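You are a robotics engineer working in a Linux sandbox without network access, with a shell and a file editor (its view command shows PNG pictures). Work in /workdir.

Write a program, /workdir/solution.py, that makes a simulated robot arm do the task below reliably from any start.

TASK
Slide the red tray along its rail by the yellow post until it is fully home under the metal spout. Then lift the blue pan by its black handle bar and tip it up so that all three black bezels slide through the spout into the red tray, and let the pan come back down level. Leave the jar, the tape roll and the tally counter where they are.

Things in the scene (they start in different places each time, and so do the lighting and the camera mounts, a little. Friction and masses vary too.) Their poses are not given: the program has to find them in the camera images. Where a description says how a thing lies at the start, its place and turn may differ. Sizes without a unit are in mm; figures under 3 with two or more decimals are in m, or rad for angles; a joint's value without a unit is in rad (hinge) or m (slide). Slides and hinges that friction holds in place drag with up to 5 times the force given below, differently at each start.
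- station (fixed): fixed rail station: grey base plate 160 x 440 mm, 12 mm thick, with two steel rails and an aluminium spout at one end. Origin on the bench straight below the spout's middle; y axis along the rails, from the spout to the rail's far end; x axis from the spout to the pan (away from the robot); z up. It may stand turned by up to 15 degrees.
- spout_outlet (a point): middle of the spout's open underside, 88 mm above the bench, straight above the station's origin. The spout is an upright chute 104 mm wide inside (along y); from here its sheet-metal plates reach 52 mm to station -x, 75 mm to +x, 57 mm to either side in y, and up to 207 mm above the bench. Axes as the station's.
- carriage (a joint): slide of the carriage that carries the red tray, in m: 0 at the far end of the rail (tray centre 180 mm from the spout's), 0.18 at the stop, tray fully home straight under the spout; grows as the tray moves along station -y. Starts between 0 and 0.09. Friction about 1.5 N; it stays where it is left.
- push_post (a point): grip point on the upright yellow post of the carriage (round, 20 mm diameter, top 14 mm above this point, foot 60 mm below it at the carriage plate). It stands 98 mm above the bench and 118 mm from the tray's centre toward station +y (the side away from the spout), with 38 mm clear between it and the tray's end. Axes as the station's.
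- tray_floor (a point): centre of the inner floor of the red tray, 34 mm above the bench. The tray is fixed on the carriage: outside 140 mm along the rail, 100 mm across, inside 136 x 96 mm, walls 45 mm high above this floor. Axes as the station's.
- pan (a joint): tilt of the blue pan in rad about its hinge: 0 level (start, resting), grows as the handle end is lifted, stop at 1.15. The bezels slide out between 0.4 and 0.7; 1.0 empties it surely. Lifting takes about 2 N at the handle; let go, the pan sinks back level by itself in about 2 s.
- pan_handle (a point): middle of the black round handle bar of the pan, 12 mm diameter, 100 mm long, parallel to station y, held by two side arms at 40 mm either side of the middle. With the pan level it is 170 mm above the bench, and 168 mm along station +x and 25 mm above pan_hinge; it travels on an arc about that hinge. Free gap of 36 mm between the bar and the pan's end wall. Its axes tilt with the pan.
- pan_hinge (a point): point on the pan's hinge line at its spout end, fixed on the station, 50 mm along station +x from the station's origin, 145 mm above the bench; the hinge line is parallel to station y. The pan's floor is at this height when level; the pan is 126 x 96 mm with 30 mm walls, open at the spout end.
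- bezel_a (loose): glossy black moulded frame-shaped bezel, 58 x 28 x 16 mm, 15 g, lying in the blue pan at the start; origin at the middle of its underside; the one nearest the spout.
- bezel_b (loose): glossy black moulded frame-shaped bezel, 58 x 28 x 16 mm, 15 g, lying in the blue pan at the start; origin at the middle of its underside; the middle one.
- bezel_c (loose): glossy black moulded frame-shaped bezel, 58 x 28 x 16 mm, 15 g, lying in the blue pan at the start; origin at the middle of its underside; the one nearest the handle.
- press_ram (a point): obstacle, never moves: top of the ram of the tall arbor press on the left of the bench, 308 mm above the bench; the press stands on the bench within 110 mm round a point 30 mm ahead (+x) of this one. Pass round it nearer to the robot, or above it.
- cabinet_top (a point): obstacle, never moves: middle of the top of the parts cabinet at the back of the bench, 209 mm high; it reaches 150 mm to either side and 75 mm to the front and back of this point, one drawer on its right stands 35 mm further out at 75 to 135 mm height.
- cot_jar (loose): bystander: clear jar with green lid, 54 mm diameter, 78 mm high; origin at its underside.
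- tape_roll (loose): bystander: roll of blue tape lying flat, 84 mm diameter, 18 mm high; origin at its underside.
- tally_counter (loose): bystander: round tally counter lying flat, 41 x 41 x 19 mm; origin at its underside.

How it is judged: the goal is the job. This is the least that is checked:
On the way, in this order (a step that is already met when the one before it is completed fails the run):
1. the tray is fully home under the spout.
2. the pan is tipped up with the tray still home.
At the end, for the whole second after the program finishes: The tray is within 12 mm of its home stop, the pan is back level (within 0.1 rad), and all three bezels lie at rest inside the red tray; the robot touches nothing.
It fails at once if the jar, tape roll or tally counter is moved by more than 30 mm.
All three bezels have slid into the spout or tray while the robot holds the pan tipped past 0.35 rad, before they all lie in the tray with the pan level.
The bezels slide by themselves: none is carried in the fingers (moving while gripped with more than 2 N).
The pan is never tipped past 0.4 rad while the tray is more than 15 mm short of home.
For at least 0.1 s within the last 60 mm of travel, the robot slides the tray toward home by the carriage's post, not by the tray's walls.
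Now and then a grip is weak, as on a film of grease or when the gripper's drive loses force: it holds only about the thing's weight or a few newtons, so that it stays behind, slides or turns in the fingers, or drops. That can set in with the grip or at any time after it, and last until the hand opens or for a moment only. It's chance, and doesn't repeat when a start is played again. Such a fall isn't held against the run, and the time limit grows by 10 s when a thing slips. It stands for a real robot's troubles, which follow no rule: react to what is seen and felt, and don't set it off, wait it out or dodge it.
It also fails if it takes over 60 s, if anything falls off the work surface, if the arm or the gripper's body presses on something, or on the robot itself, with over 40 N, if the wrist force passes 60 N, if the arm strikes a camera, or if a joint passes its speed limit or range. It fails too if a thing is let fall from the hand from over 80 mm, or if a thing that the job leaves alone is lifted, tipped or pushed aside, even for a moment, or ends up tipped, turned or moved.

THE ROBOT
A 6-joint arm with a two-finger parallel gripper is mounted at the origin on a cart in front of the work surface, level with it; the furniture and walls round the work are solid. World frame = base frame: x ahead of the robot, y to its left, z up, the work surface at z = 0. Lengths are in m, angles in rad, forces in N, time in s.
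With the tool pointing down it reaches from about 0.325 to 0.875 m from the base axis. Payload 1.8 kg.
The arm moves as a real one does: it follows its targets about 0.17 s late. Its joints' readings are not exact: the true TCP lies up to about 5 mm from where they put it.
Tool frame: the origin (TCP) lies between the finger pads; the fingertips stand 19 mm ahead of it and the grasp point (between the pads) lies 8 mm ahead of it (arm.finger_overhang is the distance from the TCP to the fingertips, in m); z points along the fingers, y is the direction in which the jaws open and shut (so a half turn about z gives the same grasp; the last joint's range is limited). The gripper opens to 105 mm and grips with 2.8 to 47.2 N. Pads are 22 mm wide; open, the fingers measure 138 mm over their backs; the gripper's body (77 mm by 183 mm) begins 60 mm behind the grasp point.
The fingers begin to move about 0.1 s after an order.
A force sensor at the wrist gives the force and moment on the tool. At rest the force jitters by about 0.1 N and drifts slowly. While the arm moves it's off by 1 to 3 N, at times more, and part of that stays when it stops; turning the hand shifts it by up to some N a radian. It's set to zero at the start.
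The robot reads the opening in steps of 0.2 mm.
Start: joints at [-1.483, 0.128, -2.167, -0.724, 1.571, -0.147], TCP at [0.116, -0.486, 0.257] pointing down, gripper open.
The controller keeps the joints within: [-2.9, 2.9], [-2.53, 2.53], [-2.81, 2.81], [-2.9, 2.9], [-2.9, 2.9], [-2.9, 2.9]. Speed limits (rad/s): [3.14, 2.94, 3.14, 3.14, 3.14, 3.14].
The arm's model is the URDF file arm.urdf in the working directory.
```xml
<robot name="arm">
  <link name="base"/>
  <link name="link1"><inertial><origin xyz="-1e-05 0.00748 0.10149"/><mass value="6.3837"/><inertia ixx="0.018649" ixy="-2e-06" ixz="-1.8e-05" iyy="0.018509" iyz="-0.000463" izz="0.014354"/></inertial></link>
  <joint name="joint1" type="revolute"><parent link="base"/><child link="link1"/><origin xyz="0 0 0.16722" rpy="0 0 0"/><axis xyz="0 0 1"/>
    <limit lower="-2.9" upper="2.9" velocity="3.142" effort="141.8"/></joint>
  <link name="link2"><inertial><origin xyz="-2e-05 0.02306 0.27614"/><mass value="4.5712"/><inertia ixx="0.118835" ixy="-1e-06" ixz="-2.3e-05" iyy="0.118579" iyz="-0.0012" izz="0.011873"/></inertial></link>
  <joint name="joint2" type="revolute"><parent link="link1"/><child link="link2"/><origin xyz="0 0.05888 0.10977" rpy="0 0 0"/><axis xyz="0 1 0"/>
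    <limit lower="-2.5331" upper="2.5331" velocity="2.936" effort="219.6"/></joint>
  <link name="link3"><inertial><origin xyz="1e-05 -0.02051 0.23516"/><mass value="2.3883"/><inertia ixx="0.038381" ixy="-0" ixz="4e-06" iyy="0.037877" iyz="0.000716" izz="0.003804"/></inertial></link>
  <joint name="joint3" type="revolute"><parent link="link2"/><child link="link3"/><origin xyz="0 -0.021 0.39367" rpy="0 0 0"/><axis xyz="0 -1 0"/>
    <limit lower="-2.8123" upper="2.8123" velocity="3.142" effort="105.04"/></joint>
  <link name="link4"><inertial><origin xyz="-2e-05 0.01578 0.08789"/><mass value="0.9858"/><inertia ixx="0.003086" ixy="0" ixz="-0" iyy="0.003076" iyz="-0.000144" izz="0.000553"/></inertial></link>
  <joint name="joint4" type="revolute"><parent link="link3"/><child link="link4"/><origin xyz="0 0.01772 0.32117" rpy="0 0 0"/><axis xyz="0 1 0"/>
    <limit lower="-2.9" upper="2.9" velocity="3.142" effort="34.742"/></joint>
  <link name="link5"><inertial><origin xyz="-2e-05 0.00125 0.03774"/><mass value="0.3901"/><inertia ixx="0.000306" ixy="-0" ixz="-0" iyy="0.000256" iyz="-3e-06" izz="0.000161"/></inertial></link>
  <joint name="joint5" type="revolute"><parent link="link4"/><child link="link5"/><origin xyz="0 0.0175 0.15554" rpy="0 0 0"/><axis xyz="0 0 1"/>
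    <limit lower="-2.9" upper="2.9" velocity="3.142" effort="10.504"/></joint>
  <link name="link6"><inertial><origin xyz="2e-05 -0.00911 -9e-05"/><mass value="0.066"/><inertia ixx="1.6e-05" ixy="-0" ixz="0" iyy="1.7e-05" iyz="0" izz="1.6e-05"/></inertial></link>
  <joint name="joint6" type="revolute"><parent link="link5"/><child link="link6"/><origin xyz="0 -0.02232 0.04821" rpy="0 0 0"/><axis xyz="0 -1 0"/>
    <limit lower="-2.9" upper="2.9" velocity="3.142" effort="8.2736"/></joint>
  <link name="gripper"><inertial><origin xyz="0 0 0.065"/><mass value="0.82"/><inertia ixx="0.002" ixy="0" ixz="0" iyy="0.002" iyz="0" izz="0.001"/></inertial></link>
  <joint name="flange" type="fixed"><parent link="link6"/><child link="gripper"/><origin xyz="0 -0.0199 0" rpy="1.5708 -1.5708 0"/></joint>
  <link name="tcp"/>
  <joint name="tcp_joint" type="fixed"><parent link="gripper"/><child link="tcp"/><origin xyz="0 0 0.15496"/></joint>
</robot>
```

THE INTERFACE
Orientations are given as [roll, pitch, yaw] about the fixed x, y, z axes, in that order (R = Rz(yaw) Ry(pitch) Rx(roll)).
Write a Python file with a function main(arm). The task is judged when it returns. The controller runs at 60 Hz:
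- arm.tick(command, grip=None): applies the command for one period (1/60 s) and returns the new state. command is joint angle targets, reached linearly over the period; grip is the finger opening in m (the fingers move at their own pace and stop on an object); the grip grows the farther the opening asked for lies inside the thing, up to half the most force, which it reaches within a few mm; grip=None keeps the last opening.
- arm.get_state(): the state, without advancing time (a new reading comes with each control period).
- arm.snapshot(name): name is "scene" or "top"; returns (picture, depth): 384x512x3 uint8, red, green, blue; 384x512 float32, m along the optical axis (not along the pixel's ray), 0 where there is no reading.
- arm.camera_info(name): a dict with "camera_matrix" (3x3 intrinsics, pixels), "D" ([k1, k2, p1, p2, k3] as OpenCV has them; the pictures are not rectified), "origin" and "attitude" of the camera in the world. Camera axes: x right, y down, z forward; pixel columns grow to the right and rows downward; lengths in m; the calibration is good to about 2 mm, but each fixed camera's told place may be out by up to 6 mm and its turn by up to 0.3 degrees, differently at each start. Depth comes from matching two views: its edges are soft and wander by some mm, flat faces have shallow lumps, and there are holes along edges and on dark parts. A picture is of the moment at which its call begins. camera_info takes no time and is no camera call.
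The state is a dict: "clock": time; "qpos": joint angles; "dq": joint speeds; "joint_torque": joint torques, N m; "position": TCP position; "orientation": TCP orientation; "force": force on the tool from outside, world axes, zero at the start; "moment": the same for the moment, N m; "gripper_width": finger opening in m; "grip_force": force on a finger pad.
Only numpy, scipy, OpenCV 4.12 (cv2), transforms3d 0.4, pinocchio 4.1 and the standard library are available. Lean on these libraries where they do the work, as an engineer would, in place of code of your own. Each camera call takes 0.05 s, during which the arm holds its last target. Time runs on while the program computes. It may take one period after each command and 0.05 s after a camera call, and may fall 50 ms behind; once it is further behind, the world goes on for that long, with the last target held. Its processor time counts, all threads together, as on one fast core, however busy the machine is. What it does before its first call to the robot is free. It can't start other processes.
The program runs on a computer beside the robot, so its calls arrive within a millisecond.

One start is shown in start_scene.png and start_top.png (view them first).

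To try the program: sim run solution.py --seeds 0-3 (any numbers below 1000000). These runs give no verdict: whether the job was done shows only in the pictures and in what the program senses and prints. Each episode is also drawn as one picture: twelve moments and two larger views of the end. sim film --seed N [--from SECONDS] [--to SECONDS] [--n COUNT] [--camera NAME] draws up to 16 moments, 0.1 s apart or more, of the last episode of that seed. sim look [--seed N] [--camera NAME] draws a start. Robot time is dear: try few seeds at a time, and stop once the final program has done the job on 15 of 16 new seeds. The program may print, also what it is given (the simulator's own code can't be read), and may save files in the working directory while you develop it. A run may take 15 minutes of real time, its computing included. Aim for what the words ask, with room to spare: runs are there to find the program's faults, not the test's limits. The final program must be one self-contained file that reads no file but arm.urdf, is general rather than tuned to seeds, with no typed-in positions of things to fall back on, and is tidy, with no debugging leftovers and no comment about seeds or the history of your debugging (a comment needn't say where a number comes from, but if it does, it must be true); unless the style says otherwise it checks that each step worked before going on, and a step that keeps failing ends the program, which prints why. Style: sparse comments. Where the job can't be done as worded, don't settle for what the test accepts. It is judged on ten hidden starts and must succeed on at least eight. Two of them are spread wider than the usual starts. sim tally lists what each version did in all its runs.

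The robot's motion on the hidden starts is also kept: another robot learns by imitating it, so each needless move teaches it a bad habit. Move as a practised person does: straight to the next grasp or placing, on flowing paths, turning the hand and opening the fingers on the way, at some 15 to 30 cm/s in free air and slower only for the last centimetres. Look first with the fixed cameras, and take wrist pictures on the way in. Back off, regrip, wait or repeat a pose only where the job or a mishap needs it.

View /workdir/start_scene.png

View /workdir/start_top.png

```bash
cd /workdir; ls -la; sim --help; sim run --help; sim look --help; sim film --help; cat arm.urdf | head -5; nproc; which python python3; python3 -c "import matplotlib"
```

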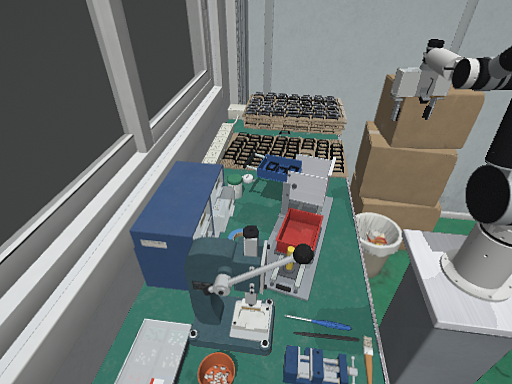

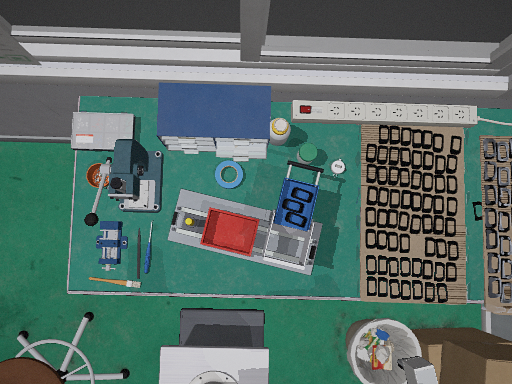

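```text
total 636
drwxr-xr-x  3 agent agent   4096 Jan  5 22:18 .
drwxr-xr-x 23 root  root    4096 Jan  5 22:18 ..
-rw-r--r--  1 agent agent   3051 Jan  1  1970 arm.urdf
drwxr-xr-x  2 agent agent   4096 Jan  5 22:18 pics
-rw-r--r--  1 agent agent 291248 Jan  1  1970 start_scene.png
-rw-r--r--  1 agent agent 338427 Jan  1  1970 start_top.png
usage: sim [-h] {run,look,film,tally} ...

positional arguments:
  {run,look,film,tally}

options:
  -h, --help            show this help message and exit
usage: sim run [-h] [--seeds SEEDS] [--film] program

positional arguments:
  program

options:
  -h, --help     show this help message and exit
  --seeds SEEDS
  --film
usage: sim look [-h] [--seed SEED] [--camera CAMERA]

options:
  -h, --help       show this help message and exit
  --seed SEED
  --camera CAMERA
usage: sim film [-h] [--seed SEED] [--from START] [--to STOP] [--n N]
                [--camera CAMERA]

options:
  -h, --help       show this help message and exit
  --seed SEED
  --from START
  --to STOP
  --n N
  --camera CAMERA
<robot name="arm">
  <link name="base"/>
  <link name="link1"><inertial><origin xyz="-1e-05 0.00748 0.10149"/><mass value="6.3837"/><inertia ixx="0.018649" ixy="-2e-06" ixz="-1.8e-05" iyy="0.018509" iyz="-0.000463" izz="0.014354"/></inertial></link>
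  <joint name="joint1" type="revolute"><parent link="base"/><child link="link1"/><origin xyz="0 0 0.16722" rpy="0 0 0"/><axis xyz="0 0 1"/>
    <limit lower="-2.9" upper="2.9" velocity="3.142" effort="141.8"/></joint>
4
/bin/python
/bin/python3
Traceback (most recent call last):
  File "<string>", line 1, in <module>
    import matplotlib
ModuleNotFoundError: No module named 'matplotlib'
```

```bash
cd /workdir; mkdir -p data; cat > grab.py <<'E'
import numpy as np, pickle, time
def main(arm):
    d={'s':arm.get_state()}
    for n in ('scene','top'):
        d[n]=[arm.snapshot(n) for _ in range(2)]; d[n+'_i']=arm.camera_info(n)
    f='data/%d.pkl'%(time.time()*1000)
    pickle.dump(d,open(f,'wb')); print(f, d['top_i'], d['scene_i'],d['s'])
E
sim run grab.py --seeds 0-7; ls data pics
```

```text
seed 0: ran (1.5 s)
  peaks (forces smoothed over 0.04 s; joint_speed as a share of its limit): {'wrist_N': 0.01, 'joint_speed': 0.0}
  printed:
    data/1799187563503.pkl {'camera_matrix': array([[498.03732971,   0.        , 249.43710816],
           [  0.        , 498.03732971, 190.48591931],
           [  0.        ,   0.        ,   1.        ]]), 'D': array([-0.00039449,  0.        ,  0.        ,  0.        ,  0.        ]), 'origin': array([ 0.47936252, -0.05316448,  1.49731777]), 'attitude': array([-3.03163960e+00, -1.83646183e-03, -1.56813667e+00])} {'camera_matrix': array([[295.87916407,   0.        , 258.42928959],
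           [  0.        , 295.87916407, 189.83305357],
           [  0.        ,   0.        ,   1.        ]]), 'D': array([0.01524006, 0.        , 0.        , 0.        , 0.        ]), 'origin': array([0.52042994, 0.59649133, 0.67766092]), 'attitude': array([-2.19130261,  0.01853772, -3.05125346])} {'clock': 0.0, 'qpos': array([-1.48270415,  0.1288003 , -2.16788818, -0.72373978,  1.57080005,
           -0.14671068]), 'dq': array([ 1.35385991e-03, -7.39965462e-04, -2.31989019e-03, -7.26726292e-04,
           -2.16134117e-03,  6.84324121e-05]), 'joint_torque': array([ 2.53490885e-03, -2.53968911e+01,  1.27241804e+01, -3.29649131e+00,
           -5.94895726e-04,  1.89053414e-03]), 'position': array([ 0.11628694, -0.48574813,  0.25658743]), 'orientation': array([-3.14127433e+00,  2.12870228e-03, -1.33599313e+00]), 'force': array([0., 0., 0.]), 'moment': array([-4.69020839e-05, -6.59927304e-04,  3.99196889e-04]), 'grip_force': 0.0, 'gripper_width': 0.10528900000000001}
seed 1: ran (1.5 s)
  peaks (forces smoothed over 0.04 s; joint_speed as a share of its limit): {'wrist_N': 0.01, 'joint_speed': 0.0}
  printed:
    data/1799187563668.pkl {'camera_matrix': array([[498.03732971,   0.        , 249.43710816],
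           [  0.        , 498.03732971, 190.48591931],
           [  0.        ,   0.        ,   1.        ]]), 'D': array([-0.00039449,  0.        ,  0.        ,  0.        ,  0.        ]), 'origin': array([ 0.47913875, -0.06385508,  1.49283402]), 'attitude': array([-3.05614651, -0.0049422 , -1.59005017])} {'camera_matrix': array([[295.87916407,   0.        , 258.42928959],
           [  0.        , 295.87916407, 189.83305357],
           [  0.        ,   0.        ,   1.        ]]), 'D': array([0.01524006, 0.        , 0.        , 0.        , 0.        ]), 'origin': array([0.53660104, 0.61487617, 0.68033007]), 'attitude': array([-2.20628322,  0.00327868, -2.99627983])} {'clock': 0.0, 'qpos': array([-1.48269911,  0.12880491, -2.1678952 , -0.72374479,  1.57080147,
           -0.14669736]), 'dq': array([-0.00042919,  0.00051696, -0.0019396 ,  0.00023909,  0.00280034,
            0.00231824]), 'joint_torque': array([ 3.58597046e-03, -2.54032468e+01,  1.27265793e+01, -3.29577152e+00,
            4.76108032e-03,  4.46534763e-03]), 'position': array([ 0.11628949, -0.48574554,  0.25658306]), 'orientation': array([-3.14127198e+00,  2.13505303e-03, -1.33600142e+00]), 'force': array([0., 0., 0.]), 'moment': array([0.00764893, 0.00509899, 0.0028822 ]), 'grip_force': 0.0, 'gripper_width': 0.10528900000000001}
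seed 2: ran (1.5 s)
  peaks (forces smoothed over 0.04 s; joint_speed as a share of its limit): {'wrist_N': 0.01, 'joint_speed': 0.0}
  printed:
    data/1799187563402.pkl {'camera_matrix': array([[498.03732971,   0.        , 249.43710816],
           [  0.        , 498.03732971, 190.48591931],
           [  0.        ,   0.        ,   1.        ]]), 'D': array([-0.00039449,  0.        ,  0.        ,  0.        ,  0.        ]), 'origin': array([ 0.46541067, -0.07137964,  1.52170299]), 'attitude': array([-3.03509759,  0.00598534, -1.60010954])} {'camera_matrix': array([[295.87916407,   0.        , 258.42928959],
           [  0.        , 295.87916407, 189.83305357],
           [  0.        ,   0.        ,   1.        ]]), 'D': array([0.01524006, 0.        , 0.        , 0.        , 0.        ]), 'origin': array([0.51576498, 0.59619136, 0.68625309]), 'attitude': array([-2.20640369, -0.00333749, -3.00859023])} {'clock': 0.0, 'qpos': array([-1.48269233,  0.12880509, -2.16789196, -0.72374025,  1.57079599,
           -0.14669332]), 'dq': array([-0.00075073, -0.00109289,  0.0019019 ,  0.00127671,  0.00155097,
           -0.00182751]), 'joint_torque': array([ 2.55232078e-03, -2.54075192e+01,  1.27239910e+01, -3.29658794e+00,
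           -1.55098241e-04, -3.53958375e-03]), 'position': array([ 0.11629174, -0.48574527,  0.25658348]), 'orientation': array([-3.14127719e+00,  2.13731592e-03, -1.33599868e+00]), 'force': array([0., 0., 0.]), 'moment': array([-0.00011742,  0.00111122,  0.00083797]), 'grip_force': 0.0, 'gripper_width': 0.10528900000000001}
seed 3: ran (1.5 s)
  peaks (forces smoothed over 0.04 s; joint_speed as a share of its limit): {'wrist_N': 0.01, 'joint_speed': 0.0}
  printed:
    data/1799187563484.pkl {'camera_matrix': array([[498.03732971,   0.        , 249.43710816],
           [  0.        , 498.03732971, 190.48591931],
           [  0.        ,   0.        ,   1.        ]]), 'D': array([-0.00039449,  0.        ,  0.        ,  0.        ,  0.        ]), 'origin': array([ 0.48066098, -0.07180576,  1.5166199 ]), 'attitude': array([-3.04870374,  0.00376776, -1.58326856])} {'camera_matrix': array([[295.87916407,   0.        , 258.42928959],
           [  0.        , 295.87916407, 189.83305357],
           [  0.        ,   0.        ,   1.        ]]), 'D': array([0.01524006, 0.        , 0.        , 0.        , 0.        ]), 'origin': array([0.52531796, 0.60786749, 0.69051709]), 'attitude': array([-2.20226316, -0.01688702, -3.00525213])} {'clock': 0.0, 'qpos': array([-1.48269722,  0.12880418, -2.16789699, -0.72374082,  1.57080825,
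           -0.14670001]), 'dq': array([-0.00117536,  0.00135073,  0.00054441,  0.00178997, -0.00052076,
           -0.001222  ]), 'joint_torque': array([-1.50434933e-03, -2.54146973e+01,  1.27228990e+01, -3.29115022e+00,
            2.13208847e-03, -7.43287084e-04]), 'position': array([ 0.11629161, -0.4857437 ,  0.25658182]), 'orientation': array([-3.14126453e+00,  2.13903549e-03, -1.33599687e+00]), 'force': array([0., 0., 0.]), 'moment': array([-0.00602158,  0.00094315,  0.0045904 ]), 'grip_force': 0.0, 'gripper_width': 0.10528900000000001}
seed 4: ran (1.5 s)
  peaks (forces smoothed over 0.04 s; joint_speed as a share of its limit): {'wrist_N': 0.01, 'joint_speed': 0.0}
  printed:
    data/1799187568975.pkl {'camera_matrix': array([[498.03732971,   0.        , 249.43710816],
           [  0.        , 498.03732971, 190.48591931],
           [  0.        ,   0.        ,   1.        ]]), 'D': array([-0.00039449,  0.        ,  0.        ,  0.        ,  0.        ]), 'origin': array([ 0.48132882, -0.06564835,  1.48943176]), 'attitude': array([-3.02943631, -0.00512388, -1.60361497])} {'camera_matrix': array([[295.87916407,   0.        , 258.42928959],
           [  0.        , 295.87916407, 189.83305357],
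           [  0.        ,   0.        ,   1.        ]]), 'D': array([0.01524006, 0.        , 0.        , 0.        , 0.        ]), 'origin': array([0.53180612, 0.61867714, 0.70198501]), 'attitude': array([-2.21036539, -0.00693478, -3.00558746])} {'clock': 0.0, 'qpos': array([-1.48269793,  0.12880513, -2.16789338, -0.72373678,  1.57080252,
           -0.14670036]), 'dq': array([-0.00021732,  0.00067301, -0.00047117, -0.00080454, -0.00120147,
            0.00068177]), 'joint_torque': array([ 1.70704405e-03, -2.54112799e+01,  1.27228773e+01, -3.29466585e+00,
           -4.48971625e-03, -2.70053495e-03]), 'position': array([ 0.1162902 , -0.48574454,  0.25658213]), 'orientation': array([-3.14127000e+00,  2.14123379e-03, -1.33599723e+00]), 'force': array([0., 0., 0.]), 'moment': array([ 0.00106818, -0.00199785,  0.00934898]), 'grip_force': 0.0, 'gripper_width': 0.10528900000000001}
seed 5: ran (1.5 s)
  peaks (forces smoothed over 0.04 s; joint_speed as a share of its limit): {'wrist_N': 0.01, 'joint_speed': 0.0}
  printed:
    data/1799187568830.pkl {'camera_matrix': array([[498.03732971,   0.        , 249.43710816],
           [  0.        , 498.03732971, 190.48591931],
           [  0.        ,   0.        ,   1.        ]]), 'D': array([-0.00039449,  0.        ,  0.        ,  0.        ,  0.        ]), 'origin': array([ 0.45574795, -0.06546382,  1.51943996]), 'attitude': array([-3.02373263e+00, -1.70377021e-03, -1.59059618e+00])} {'camera_matrix': array([[295.87916407,   0.        , 258.42928959],
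           [  0.        , 295.87916407, 189.83305357],
           [  0.        ,   0.        ,   1.        ]]), 'D': array([0.01524006, 0.        , 0.        , 0.        , 0.        ]), 'origin': array([0.52733269, 0.62415111, 0.6789279 ]), 'attitude': array([-2.1660304 ,  0.01047769, -2.98926384])} {'clock': 0.0, 'qpos': array([-1.48269684,  0.12879979, -2.16789469, -0.7237485 ,  1.57080348,
           -0.14670668]), 'dq': array([ 7.65126973e-04,  2.78366412e-03, -9.94831856e-04, -1.95495013e-03,
            7.83286262e-04,  2.78916687e-05]), 'joint_torque': array([ 2.18646948e-03, -2.54201632e+01,  1.27180226e+01, -3.29243189e+00,
           -5.79059169e-03,  2.20830296e-03]), 'position': array([ 0.11629108, -0.48574628,  0.25658657]), 'orientation': array([-3.14127134e+00,  2.12551277e-03, -1.33598982e+00]), 'force': array([0., 0., 0.]), 'moment': array([-0.00899737, -0.00316448, -0.0007676 ]), 'grip_force': 0.0, 'gripper_width': 0.10528900000000001}
seed 6: ran (1.5 s)
  peaks (forces smoothed over 0.04 s; joint_speed as a share of its limit): {'wrist_N': 0.01, 'joint_speed': 0.0}
  printed:
    data/1799187568980.pkl {'camera_matrix': array([[498.03732971,   0.        , 249.43710816],
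           [  0.        , 498.03732971, 190.48591931],
           [  0.        ,   0.        ,   1.        ]]), 'D': array([-0.00039449,  0.        ,  0.        ,  0.        ,  0.        ]), 'origin': array([ 0.463528  , -0.08418748,  1.5203381 ]), 'attitude': array([-3.03791747e+00,  2.24350910e-03, -1.54698461e+00])} {'camera_matrix': array([[295.87916407,   0.        , 258.42928959],
           [  0.        , 295.87916407, 189.83305357],
           [  0.        ,   0.        ,   1.        ]]), 'D': array([0.01524006, 0.        , 0.        , 0.        , 0.        ]), 'origin': array([0.53815621, 0.624364  , 0.70301019]), 'attitude': array([-2.19377416,  0.01930733, -3.02858243])} {'clock': 0.0, 'qpos': array([-1.4827046 ,  0.12879896, -2.16789488, -0.72374298,  1.57079432,
           -0.14669419]), 'dq': array([-0.00132941,  0.00228549,  0.00045218, -0.00100812, -0.00083744,
            0.00087413]), 'joint_torque': array([ 1.99877787e-04, -2.54117914e+01,  1.27236703e+01, -3.29012372e+00,
            4.48353655e-03,  2.11910929e-03]), 'position': array([ 0.11628541, -0.4857462 ,  0.25658577]), 'orientation': array([-3.14127971e+00,  2.13167739e-03, -1.33601008e+00]), 'force': array([0., 0., 0.]), 'moment': array([ 0.00111285, -0.00602118,  0.00415183]), 'grip_force': 0.0, 'gripper_width': 0.10528900000000001}
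seed 7: ran (1.5 s)
  peaks (forces smoothed over 0.04 s; joint_speed as a share of its limit): {'wrist_N': 0.01, 'joint_speed': 0.0}
  printed:
    data/1799187569528.pkl {'camera_matrix': array([[498.03732971,   0.        , 249.43710816],
           [  0.        , 498.03732971, 190.48591931],
           [  0.        ,   0.        ,   1.        ]]), 'D': array([-0.00039449,  0.        ,  0.        ,  0.        ,  0.        ]), 'origin': array([ 0.48045872, -0.05492946,  1.48955519]), 'attitude': array([-3.04898259, -0.0258918 , -1.58654885])} {'camera_matrix': array([[295.87916407,   0.        , 258.42928959],
           [  0.        , 295.87916407, 189.83305357],
           [  0.        ,   0.        ,   1.        ]]), 'D': array([0.01524006, 0.        , 0.        , 0.        , 0.        ]), 'origin': array([0.50649955, 0.60315973, 0.67461462]), 'attitude': array([-2.16122368,  0.00966093, -2.98571216])} {'clock': 0.0, 'qpos': array([-1.48270276,  0.1288053 , -2.16789595, -0.72375044,  1.57080256,
           -0.14670505]), 'dq': array([-0.00096371,  0.00015983,  0.00039847,  0.00057861,  0.00212663,
           -0.00142201]), 'joint_torque': array([ 1.58118970e-03, -2.54063268e+01,  1.27197417e+01, -3.28550138e+00,
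           -3.86896431e-03, -6.78870732e-03]), 'position': array([ 0.116288  , -0.48574674,  0.25658368]), 'orientation': array([-3.14127154e+00,  2.13042791e-03, -1.33599737e+00]), 'force': array([0., 0., 0.]), 'moment': array([ 0.00709551, -0.0024732 , -0.00655131]), 'grip_force': 0.0, 'gripper_width': 0.10528900000000001}
8 run
data:
1799187563402.pkl
1799187563484.pkl
1799187563503.pkl
1799187563668.pkl
1799187568830.pkl
1799187568975.pkl
1799187568980.pkl
1799187569528.pkl

pics:
```

```bash
cd /workdir; cd data; mv *3503.pkl 0.pkl; mv *3668.pkl 1.pkl; mv *3402.pkl 2.pkl; mv *3484.pkl 3.pkl; mv *8975.pkl 4.pkl; mv *8830.pkl 5.pkl; mv *8980.pkl 6.pkl; mv *9528.pkl 7.pkl; cd ..
cat > v.py <<'E'
import pickle,cv2,numpy as np
from transforms3d.euler import euler2mat
D=[pickle.load(open(f'data/{i}.pkl','rb')) for i in range(8)]
def cloud(d,n,k=0):
    im,z=d[n][k];I=d[n+'_i']
    u,v=np.meshgrid(np.arange(512.),np.arange(384.))
    r=cv2.undistortPoints(np.stack([u,v],-1).reshape(-1,1,2),I['camera_matrix'],I['D']).reshape(384,512,2)
    r=np.dstack([r,np.ones((384,512))])
    return (r*z[...,None])@euler2mat(*I['attitude']).T+I['origin']
if __name__=='__main__':
  t=[cv2.resize(d['top'][0][0][80:310,70:400,::-1],None,fx=1.5,fy=1.5,interpolation=cv2.INTER_CUBIC) for d in D]
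  cv2.imwrite('pics/a.png',np.vstack([np.hstack(t[i:i+3]) for i in (0,3,5)]))
  d=D[0];o=[]
  for n,sl in(('top',np.s_[130:290,160:360]),('scene',np.s_[140:300,190:390])):
    P=cloud(d,n);h=cv2.applyColorMap(np.clip(P[...,2]/.22*255,0,255).astype('u1'),cv2.COLORMAP_TURBO);h[d[n][0][1]==0]=0
    o.append(np.hstack([cv2.resize(x[sl],None,fx=4,fy=4,interpolation=cv2.INTER_NEAREST) for x in(d[n][0][0][...,::-1],h)]))
  cv2.imwrite('pics/b.png',np.vstack(o))
E
python v.py
```

View /workdir/pics/a.png

View /workdir/pics/b.png

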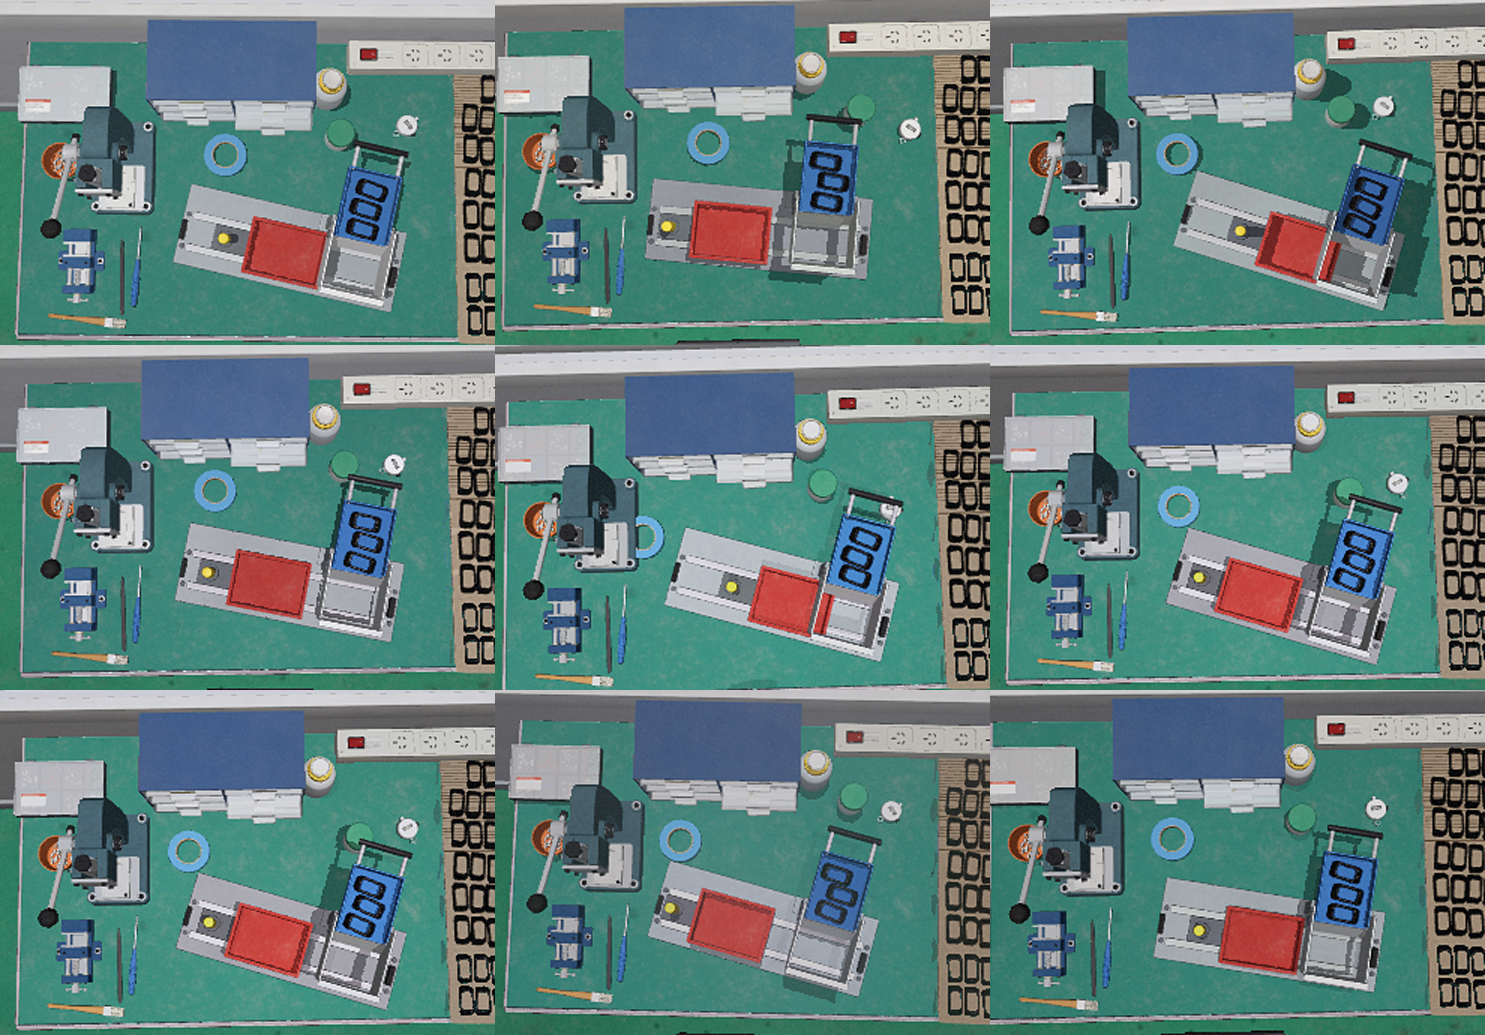

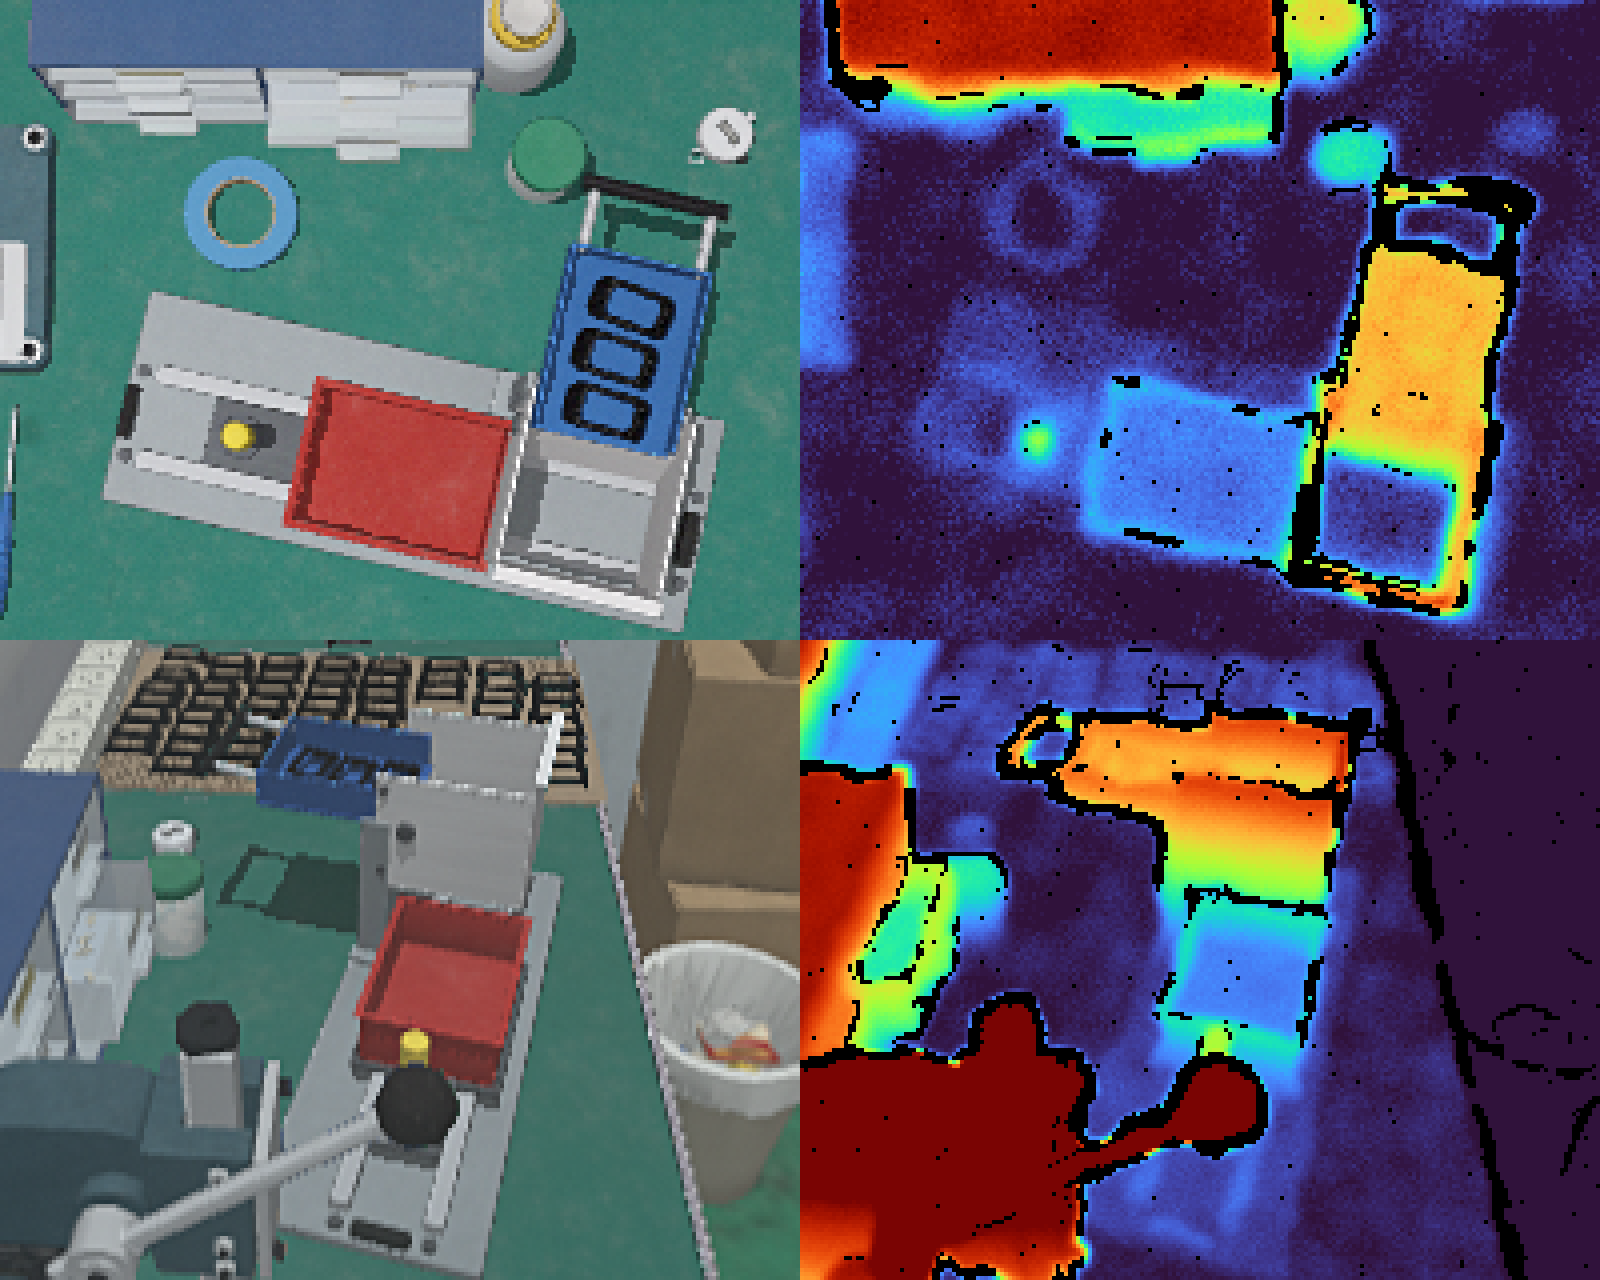

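```bash
cd /workdir; cat > v2.py <<'E'
from v import *
np.set_printoptions(precision=1,suppress=True)
o=[]
for d in D:
  for n in('top','scene'):
    for k in (0,1):
      im,z=d[n][k];P=cloud(d,n,k);h=cv2.cvtColor(im,cv2.COLOR_RGB2HSV)
      m=cv2.inRange(h,(65,80,40),(92,255,255))&((z>0)&(abs(P[...,2])<.03)&(abs(P[...,1])<.6)).astype('u1')
      m=cv2.erode(cv2.morphologyEx(m,cv2.MORPH_CLOSE,np.ones((2,2))),np.ones((7,7)))>0; m&=(z>0)&(abs(P[...,2])<.03)
      p=P[m];A=np.c_[p[:,0]-.5,p[:,1],np.ones(len(p))];c=np.linalg.lstsq(A,p[:,2],rcond=None)[0]
      print(n,len(p),c*1e3,round((A@c-p[:,2]).std()*1e3,1),end=' | ')
    r=np.zeros(z.shape);r[m]=p[:,2]-A@c
    x=cv2.applyColorMap(np.clip(r/.008*128+128,0,255).astype('u1'),cv2.COLORMAP_TURBO);x[~m]=0;o.append(x[90:,60:400])
  print()
cv2.imwrite('pics/a.png',np.vstack([np.hstack(o[i:i+4]) for i in(0,4,8)]))
t=[cv2.resize(d['scene'][0][0][130:310,220:370,::-1],None,fx=2.7,fy=2.7,interpolation=cv2.INTER_CUBIC) for d in D]
cv2.imwrite('pics/b.png',np.vstack([np.hstack(t[i:i+4]) for i in (0,4)]))
E
python v2.py
```

View /workdir/pics/a.png

View /workdir/pics/b.png

```text
top 18833 [-2.   0.1  0.9] 4.4 | top 18783 [-1.2 -0.1  1.1] 4.5 | scene 9868 [-2.3  2.7  3.7] 2.0 | scene 9873 [-2.3  1.8  3.6] 2.0 | 
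top 18974 [ 2.   3.6 -4.3] 4.4 | top 19095 [ 0.6  3.8 -4.2] 4.3 | scene 9957 [ 0.6  1.7 -3. ] 2.1 | scene 9923 [ 0.5  1.5 -3. ] 2.1 | 
top 17794 [1.8 2.9 5.2] 4.3 | top 17828 [2.1 4.  5.3] 4.5 | scene 11353 [ 2.6  3.2 -4.5] 2.0 | scene 11333 [ 1.8  3.  -4.4] 2.0 | 
top 18390 [-3.2 -4.   1.6] 4.5 | top 18278 [-1.  -2.8  1.1] 4.4 | scene 10583 [ 2.6 -4.4  7.3] 2.1 | scene 10640 [ 3.1 -4.3  7. ] 1.9 | 
top 19834 [-2.9  0.4 -0.9] 4.4 | top 19671 [-4.6  0.7 -1.3] 4.2 | scene 10600 [-1.  -3.   8.1] 1.9 | scene 10582 [-0.3 -3.   8.3] 1.9 | 
top 18027 [-0.7 -1.3  0.6] 4.4 | top 18027 [ 1.5 -0.   0.7] 4.5 | scene 10100 [-1.1 -2.   4.5] 2.0 | scene 10051 [-0.1 -3.9  4.8] 2.0 | 
top 17805 [ 0.4 -1.9 -3.7] 4.5 | top 17882 [-0.3 -1.9 -3.4] 4.5 | scene 9618 [ 3.8 -3.1  0.6] 2.1 | scene 9589 [ 2.5 -2.4  0.4] 2.0 | 
top 19157 [5.4 0.3 5.8] 4.3 | top 19181 [ 6.8 -0.6  5.9] 4.2 | scene 9944 [ 0.8 -0.1 -2.2] 2.0 | scene 9919 [-0.1 -1.3 -2.1] 1.9 |
```

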